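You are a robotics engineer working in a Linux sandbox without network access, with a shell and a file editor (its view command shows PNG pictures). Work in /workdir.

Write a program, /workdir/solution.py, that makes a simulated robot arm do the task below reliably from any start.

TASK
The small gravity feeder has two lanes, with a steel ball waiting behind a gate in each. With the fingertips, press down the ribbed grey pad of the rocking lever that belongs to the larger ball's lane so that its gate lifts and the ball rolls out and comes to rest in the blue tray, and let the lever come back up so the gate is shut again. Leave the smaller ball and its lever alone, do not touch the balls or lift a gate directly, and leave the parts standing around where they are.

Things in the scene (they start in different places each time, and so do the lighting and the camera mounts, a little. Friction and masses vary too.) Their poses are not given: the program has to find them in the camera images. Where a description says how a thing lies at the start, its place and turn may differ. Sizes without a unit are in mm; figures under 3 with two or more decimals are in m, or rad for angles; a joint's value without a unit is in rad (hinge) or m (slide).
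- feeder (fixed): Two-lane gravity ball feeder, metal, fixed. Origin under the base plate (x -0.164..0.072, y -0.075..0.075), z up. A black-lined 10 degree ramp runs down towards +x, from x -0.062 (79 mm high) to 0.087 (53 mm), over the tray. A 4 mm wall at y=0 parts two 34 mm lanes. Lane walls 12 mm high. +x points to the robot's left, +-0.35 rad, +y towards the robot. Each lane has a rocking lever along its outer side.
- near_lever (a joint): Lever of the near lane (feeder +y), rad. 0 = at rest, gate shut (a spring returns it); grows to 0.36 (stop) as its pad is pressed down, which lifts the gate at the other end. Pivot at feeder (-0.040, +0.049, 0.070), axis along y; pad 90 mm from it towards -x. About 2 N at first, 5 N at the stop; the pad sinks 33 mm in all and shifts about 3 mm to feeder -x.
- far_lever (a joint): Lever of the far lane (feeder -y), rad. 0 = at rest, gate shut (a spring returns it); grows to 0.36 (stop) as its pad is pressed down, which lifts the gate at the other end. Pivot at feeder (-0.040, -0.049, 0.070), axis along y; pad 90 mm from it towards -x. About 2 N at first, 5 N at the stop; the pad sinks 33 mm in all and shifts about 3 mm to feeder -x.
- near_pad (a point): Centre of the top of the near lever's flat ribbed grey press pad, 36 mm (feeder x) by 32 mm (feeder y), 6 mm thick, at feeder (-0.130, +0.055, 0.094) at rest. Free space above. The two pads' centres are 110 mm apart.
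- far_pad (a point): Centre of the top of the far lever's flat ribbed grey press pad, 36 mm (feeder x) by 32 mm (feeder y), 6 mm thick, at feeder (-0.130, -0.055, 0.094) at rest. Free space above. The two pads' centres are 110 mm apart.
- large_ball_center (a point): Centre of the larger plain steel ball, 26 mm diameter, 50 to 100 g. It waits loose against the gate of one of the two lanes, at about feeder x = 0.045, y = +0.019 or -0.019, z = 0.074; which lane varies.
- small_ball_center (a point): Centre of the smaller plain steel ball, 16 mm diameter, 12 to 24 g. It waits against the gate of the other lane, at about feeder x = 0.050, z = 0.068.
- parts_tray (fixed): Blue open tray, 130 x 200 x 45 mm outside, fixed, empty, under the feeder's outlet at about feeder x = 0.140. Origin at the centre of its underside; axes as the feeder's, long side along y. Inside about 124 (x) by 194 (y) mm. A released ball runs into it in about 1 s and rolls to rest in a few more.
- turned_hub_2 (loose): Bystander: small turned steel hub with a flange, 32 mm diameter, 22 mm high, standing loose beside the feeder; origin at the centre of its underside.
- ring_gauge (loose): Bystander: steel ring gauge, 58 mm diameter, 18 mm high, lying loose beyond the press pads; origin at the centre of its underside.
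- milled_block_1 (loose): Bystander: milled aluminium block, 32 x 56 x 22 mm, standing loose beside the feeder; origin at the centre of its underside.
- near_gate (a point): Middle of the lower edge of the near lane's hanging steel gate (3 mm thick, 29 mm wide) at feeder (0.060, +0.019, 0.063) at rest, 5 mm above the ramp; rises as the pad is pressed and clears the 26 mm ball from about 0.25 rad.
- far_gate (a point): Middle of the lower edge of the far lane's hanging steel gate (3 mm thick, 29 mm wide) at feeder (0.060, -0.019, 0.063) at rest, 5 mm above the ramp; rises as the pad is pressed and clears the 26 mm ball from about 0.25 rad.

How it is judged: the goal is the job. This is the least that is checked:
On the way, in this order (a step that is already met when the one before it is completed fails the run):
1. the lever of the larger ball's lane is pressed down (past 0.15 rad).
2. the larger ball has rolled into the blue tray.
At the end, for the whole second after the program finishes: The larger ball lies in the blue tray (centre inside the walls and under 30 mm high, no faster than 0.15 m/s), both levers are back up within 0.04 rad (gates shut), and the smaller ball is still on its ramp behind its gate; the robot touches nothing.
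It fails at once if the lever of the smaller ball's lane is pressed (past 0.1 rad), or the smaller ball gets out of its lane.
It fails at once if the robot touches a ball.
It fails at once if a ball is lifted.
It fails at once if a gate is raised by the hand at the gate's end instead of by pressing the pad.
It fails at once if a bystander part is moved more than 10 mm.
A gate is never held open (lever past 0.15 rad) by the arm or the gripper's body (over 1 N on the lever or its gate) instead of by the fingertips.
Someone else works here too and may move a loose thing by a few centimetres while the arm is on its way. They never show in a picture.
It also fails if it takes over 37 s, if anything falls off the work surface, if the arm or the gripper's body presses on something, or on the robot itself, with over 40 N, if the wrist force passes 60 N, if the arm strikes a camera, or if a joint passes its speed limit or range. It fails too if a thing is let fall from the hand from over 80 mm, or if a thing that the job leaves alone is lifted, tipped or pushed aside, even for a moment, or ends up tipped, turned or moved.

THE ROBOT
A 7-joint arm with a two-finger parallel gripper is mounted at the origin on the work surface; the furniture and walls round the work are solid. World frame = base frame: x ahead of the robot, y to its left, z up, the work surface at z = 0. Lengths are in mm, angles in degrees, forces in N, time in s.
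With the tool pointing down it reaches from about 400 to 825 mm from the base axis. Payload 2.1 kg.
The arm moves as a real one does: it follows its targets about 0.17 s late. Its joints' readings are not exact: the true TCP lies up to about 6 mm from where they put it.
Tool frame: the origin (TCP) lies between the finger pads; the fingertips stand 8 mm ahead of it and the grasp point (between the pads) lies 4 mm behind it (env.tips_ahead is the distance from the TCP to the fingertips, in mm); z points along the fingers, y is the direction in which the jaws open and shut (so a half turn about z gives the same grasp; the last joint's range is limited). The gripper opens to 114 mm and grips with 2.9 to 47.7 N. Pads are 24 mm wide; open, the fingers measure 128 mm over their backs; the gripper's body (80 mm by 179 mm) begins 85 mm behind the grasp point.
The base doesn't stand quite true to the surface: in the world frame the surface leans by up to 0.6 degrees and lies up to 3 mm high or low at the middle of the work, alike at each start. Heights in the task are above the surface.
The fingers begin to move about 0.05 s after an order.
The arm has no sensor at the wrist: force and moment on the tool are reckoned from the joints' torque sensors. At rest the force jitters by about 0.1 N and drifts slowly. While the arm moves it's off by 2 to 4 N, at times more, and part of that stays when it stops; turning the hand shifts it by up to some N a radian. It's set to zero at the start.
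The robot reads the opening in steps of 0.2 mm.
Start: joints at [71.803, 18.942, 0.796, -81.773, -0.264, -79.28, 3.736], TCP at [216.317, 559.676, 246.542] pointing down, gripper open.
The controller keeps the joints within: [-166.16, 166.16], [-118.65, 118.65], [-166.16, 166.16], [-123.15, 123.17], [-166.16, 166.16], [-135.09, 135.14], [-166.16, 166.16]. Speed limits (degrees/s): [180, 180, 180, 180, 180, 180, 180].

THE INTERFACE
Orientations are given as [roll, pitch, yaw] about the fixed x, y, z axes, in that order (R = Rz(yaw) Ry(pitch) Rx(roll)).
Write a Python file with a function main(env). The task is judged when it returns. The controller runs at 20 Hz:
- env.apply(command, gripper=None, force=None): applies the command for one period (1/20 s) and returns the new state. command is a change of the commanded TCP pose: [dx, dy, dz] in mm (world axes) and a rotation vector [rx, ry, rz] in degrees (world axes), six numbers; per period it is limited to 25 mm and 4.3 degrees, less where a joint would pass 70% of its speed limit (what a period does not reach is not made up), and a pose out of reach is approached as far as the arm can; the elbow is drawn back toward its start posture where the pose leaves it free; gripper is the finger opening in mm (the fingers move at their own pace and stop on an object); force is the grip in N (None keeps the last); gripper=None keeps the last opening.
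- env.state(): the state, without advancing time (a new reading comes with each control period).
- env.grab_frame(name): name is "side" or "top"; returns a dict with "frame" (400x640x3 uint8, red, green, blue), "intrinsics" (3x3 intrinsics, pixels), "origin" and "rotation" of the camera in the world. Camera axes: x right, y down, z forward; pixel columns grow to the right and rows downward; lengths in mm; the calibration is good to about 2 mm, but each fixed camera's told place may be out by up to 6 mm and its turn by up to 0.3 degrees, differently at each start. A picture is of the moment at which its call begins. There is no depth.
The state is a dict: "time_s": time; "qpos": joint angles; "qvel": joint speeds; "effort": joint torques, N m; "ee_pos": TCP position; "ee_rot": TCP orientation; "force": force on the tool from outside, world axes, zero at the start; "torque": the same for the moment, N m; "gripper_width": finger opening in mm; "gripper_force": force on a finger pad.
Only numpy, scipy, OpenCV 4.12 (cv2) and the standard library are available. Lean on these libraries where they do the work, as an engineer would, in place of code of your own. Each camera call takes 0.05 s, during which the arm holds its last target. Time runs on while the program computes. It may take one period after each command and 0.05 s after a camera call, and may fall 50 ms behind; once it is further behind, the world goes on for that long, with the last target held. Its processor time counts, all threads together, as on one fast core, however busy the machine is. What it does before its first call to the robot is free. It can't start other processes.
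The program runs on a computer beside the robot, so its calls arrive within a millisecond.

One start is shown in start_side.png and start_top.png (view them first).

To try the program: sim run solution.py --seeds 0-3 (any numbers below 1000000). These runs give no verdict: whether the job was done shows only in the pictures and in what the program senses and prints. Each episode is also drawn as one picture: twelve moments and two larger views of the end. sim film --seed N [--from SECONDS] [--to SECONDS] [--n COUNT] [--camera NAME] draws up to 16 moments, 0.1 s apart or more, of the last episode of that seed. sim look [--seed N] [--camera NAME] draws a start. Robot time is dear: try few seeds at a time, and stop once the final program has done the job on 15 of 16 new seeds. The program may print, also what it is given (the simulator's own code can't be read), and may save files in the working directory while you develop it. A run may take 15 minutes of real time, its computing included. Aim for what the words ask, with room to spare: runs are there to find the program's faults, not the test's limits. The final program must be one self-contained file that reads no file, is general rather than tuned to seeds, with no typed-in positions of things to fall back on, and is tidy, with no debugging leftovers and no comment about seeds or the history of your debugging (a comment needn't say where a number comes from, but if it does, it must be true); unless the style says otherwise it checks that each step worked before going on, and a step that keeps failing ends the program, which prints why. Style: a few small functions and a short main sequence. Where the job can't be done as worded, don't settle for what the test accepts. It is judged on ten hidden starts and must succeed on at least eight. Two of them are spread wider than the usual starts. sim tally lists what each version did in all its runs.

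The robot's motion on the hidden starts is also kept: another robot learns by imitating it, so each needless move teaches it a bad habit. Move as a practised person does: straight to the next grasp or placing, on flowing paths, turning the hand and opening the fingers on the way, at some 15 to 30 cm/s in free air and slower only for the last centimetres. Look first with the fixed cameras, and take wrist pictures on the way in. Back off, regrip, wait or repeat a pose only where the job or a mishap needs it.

View /workdir/start_side.png

View /workdir/start_top.png

```bash
cd /workdir; ls -la; sim --help; sim run --help; sim look --help; sim film --help; python3 -c "import matplotlib" ; nproc
```

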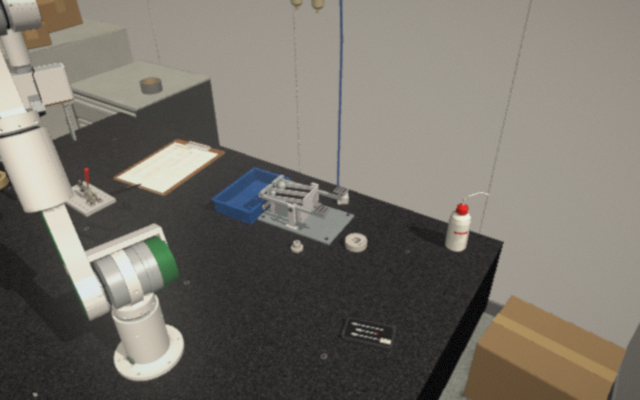

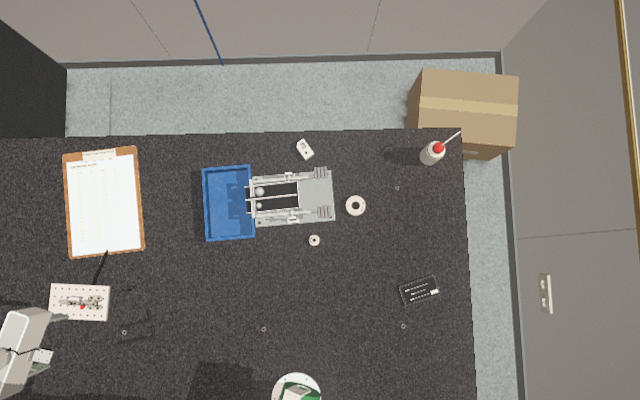

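```text
total 772
drwxr-xr-x  3 agent agent   4096 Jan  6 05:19 .
drwxr-xr-x 23 root  root    4096 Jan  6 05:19 ..
drwxr-xr-x  2 agent agent   4096 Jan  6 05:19 pics
-rw-r--r--  1 agent agent 355294 Jan  1  1970 start_side.png
-rw-r--r--  1 agent agent 418479 Jan  1  1970 start_top.png
usage: sim [-h] {run,look,film,tally} ...

positional arguments:
  {run,look,film,tally}

options:
  -h, --help            show this help message and exit
usage: sim run [-h] [--seeds SEEDS] [--film] program

positional arguments:
  program

options:
  -h, --help     show this help message and exit
  --seeds SEEDS
  --film
usage: sim look [-h] [--seed SEED] [--camera CAMERA]

options:
  -h, --help       show this help message and exit
  --seed SEED
  --camera CAMERA
usage: sim film [-h] [--seed SEED] [--from START] [--to STOP] [--n N]
                [--camera CAMERA]

options:
  -h, --help       show this help message and exit
  --seed SEED
  --from START
  --to STOP
  --n N
  --camera CAMERA
4
Traceback (most recent call last):
  File "<string>", line 1, in <module>
    import matplotlib
ModuleNotFoundError: No module named 'matplotlib'
```

```bash
cd /workdir; mkdir -p data; cat > cap.py <<'E'
import numpy as np, pickle, os, time
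def main(env):
    s=env.state()
    d={'state':s}
    for n in ('top','side'):
        d[n]=[env.grab_frame(n) for _ in range(3)]
    k=len(os.listdir('data'))
    pickle.dump(d,open('data/%d.pkl'%time.time_ns(),'wb'))
    print(s, env.tips_ahead,[a for a in dir(env) if a[0]!='_'])
    for n in ('top','side'):
        print({k:v for k,v in d[n][0].items() if k!='frame'})
E
sim run cap.py --seeds 0-3; ls data pics
```

```text
seed 0: ran (1.6 s)
  peaks (forces smoothed over 0.04 s; joint_speed as a share of its limit): {'wrist_N': 0.08, 'joint_speed': 0.0}
  printed:
    {'time_s': 0.0, 'qpos': array([ 71.72572727,  19.1800593 ,   0.98562153, -81.77856164,
            -0.26509468, -79.08921128,   3.77206088]), 'qvel': array([-0.43342435, -0.08133491, -0.15252393,  0.06250302,  0.33398666,
            0.42987746,  0.08960395]), 'effort': array([ 1.14047113e-01, -1.91586869e+01, -8.24844216e-01,  1.25309002e+01,
           -5.12386289e-01, -1.50462515e-03,  2.79030061e-02]), 'ee_pos': array([215.78729257, 561.3822639 , 243.89908472]), 'ee_rot': array([-1.79939563e+02,  4.91137075e-02,  6.89350200e+01]), 'force': array([0., 0., 0.]), 'torque': array([-0.00172107, -0.00111325, -0.00258876]), 'gripper_force': 0.0, 'gripper_width': 113.62799999999999} 8.0 ['Unreachable', 'apply', 'grab_frame', 'state', 'tips_ahead']
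    {'intrinsics': array([[485.75912972,   0.        , 307.72952895],
           [  0.        , 485.75912972, 200.92565595],
           [  0.        ,   0.        ,   1.        ]]), 'origin': array([ 417.77809605,  -31.69110442, 1392.57113948]), 'rotation': array([-174.55740449,   -0.42551059,  -89.84759561])}
    {'intrinsics': array([[487.42179774,   0.        , 318.29083381],
           [  0.        , 487.42179774, 203.69361106],
           [  0.        ,   0.        ,   1.        ]]), 'origin': array([-379.69039875, -661.2492816 ,  834.74120755]), 'rotation': array([-124.85427739,    0.76583361,  -57.34836049])}
seed 1: ran (1.6 s)
  peaks (forces smoothed over 0.04 s; joint_speed as a share of its limit): {'wrist_N': 0.08, 'joint_speed': 0.0}
  printed:
    {'time_s': 0.0, 'qpos': array([ 71.72637221,  19.18065035,   0.98472212, -81.77920361,
            -0.26491249, -79.08750539,   3.77078612]), 'qvel': array([-0.40074045,  0.0016705 ,  0.2739011 ,  0.2558594 ,  0.36204274,
            0.26022247,  0.15363768]), 'effort': array([ 1.15791563e-01, -1.91457066e+01, -8.18604079e-01,  1.25463519e+01,
           -5.00823541e-01,  3.48074564e-03,  2.76997685e-02]), 'ee_pos': array([215.78945833, 561.38617345, 243.88829596]), 'ee_rot': array([-1.79939637e+02,  4.86385384e-02,  6.89360573e+01]), 'force': array([0., 0., 0.]), 'torque': array([ 0.00255461, -0.00584484,  0.00172925]), 'gripper_force': 0.0, 'gripper_width': 113.62799999999999} 8.0 ['Unreachable', 'apply', 'grab_frame', 'state', 'tips_ahead']
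    {'intrinsics': array([[485.75912972,   0.        , 307.72952895],
           [  0.        , 485.75912972, 200.92565595],
           [  0.        ,   0.        ,   1.        ]]), 'origin': array([ 417.56545819,  -42.40708821, 1388.14786046]), 'rotation': array([-175.9542246 ,   -0.62489402,  -91.1058311 ])}
    {'intrinsics': array([[487.42179774,   0.        , 318.29083381],
           [  0.        , 487.42179774, 203.69361106],
           [  0.        ,   0.        ,   1.        ]]), 'origin': array([-362.16610968, -656.12535944,  857.95881315]), 'rotation': array([-1.26736842e+02,  8.68103806e-02, -5.70627964e+01])}
seed 2: ran (1.6 s)
  peaks (forces smoothed over 0.04 s; joint_speed as a share of its limit): {'wrist_N': 0.08, 'joint_speed': 0.0}
  printed:
    {'time_s': 0.0, 'qpos': array([ 71.72724029,  19.18067243,   0.98513691, -81.77862179,
            -0.26561416, -79.08698798,   3.77121593]), 'qvel': array([-0.07058829,  0.09084738,  0.16652536, -0.10044113,  0.33445144,
            0.14617851,  0.08454791]), 'effort': array([ 1.13812942e-01, -1.91576211e+01, -8.38004266e-01,  1.25307587e+01,
           -5.08830178e-01, -6.23666035e-04,  1.38626857e-02]), 'ee_pos': array([215.78334846, 561.39713732, 243.89276374]), 'ee_rot': array([-1.79940118e+02,  4.75253453e-02,  6.89370164e+01]), 'force': array([0., 0., 0.]), 'torque': array([ 0.00064337,  0.00335651, -0.00182808]), 'gripper_force': 0.0, 'gripper_width': 113.62799999999999} 8.0 ['Unreachable', 'apply', 'grab_frame', 'state', 'tips_ahead']
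    {'intrinsics': array([[485.75912972,   0.        , 307.72952895],
           [  0.        , 485.75912972, 200.92565595],
           [  0.        ,   0.        ,   1.        ]]), 'origin': array([ 403.76521064,  -49.76705058, 1417.02485543]), 'rotation': array([-1.74726373e+02, -7.15888748e-03, -9.16818354e+01])}
    {'intrinsics': array([[487.42179774,   0.        , 318.29083381],
           [  0.        , 487.42179774, 203.69361106],
           [  0.        ,   0.        ,   1.        ]]), 'origin': array([-357.07480983, -661.20590104,  853.0874822 ]), 'rotation': array([-124.54854909,    0.68950792,  -55.95817073])}
seed 3: ran (1.6 s)
  peaks (forces smoothed over 0.04 s; joint_speed as a share of its limit): {'wrist_N': 0.08, 'joint_speed': 0.0}
  printed:
    {'time_s': 0.0, 'qpos': array([ 71.72661478,  19.18055638,   0.98449275, -81.77869508,
            -0.26404448, -79.08784521,   3.7714193 ]), 'qvel': array([-0.18725623,  0.13495929, -0.01152655, -0.0484015 ,  0.22616637,
           -0.04542669,  0.05540079]), 'effort': array([ 1.26991399e-01, -1.91520780e+01, -8.31227359e-01,  1.25189043e+01,
           -5.09167644e-01,  6.91046539e-03,  3.04088268e-02]), 'ee_pos': array([215.78486373, 561.38902   , 243.89280961]), 'ee_rot': array([-1.79938847e+02,  4.84295542e-02,  6.89352832e+01]), 'force': array([0., 0., 0.]), 'torque': array([-0.00170021, -0.00236359, -0.00361435]), 'gripper_force': 0.0, 'gripper_width': 113.62799999999999} 8.0 ['Unreachable', 'apply', 'grab_frame', 'state', 'tips_ahead']
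    {'intrinsics': array([[485.75912972,   0.        , 307.72952895],
           [  0.        , 485.75912972, 200.92565595],
           [  0.        ,   0.        ,   1.        ]]), 'origin': array([ 419.02817574,  -50.22203458, 1411.98240702]), 'rotation': array([-1.75524375e+02, -1.23246793e-01, -9.07156573e+01])}
    {'intrinsics': array([[487.42179774,   0.        , 318.29083381],
           [  0.        , 487.42179774, 203.69361106],
           [  0.        ,   0.        ,   1.        ]]), 'origin': array([-380.11388622, -663.68158714,  849.74045039]), 'rotation': array([-125.19610966,   -1.91112508,  -54.86784537])}
4 run
data:
1799212865040468532.pkl
1799212865073675446.pkl
1799212865108026560.pkl
1799212865143662746.pkl

pics:
```

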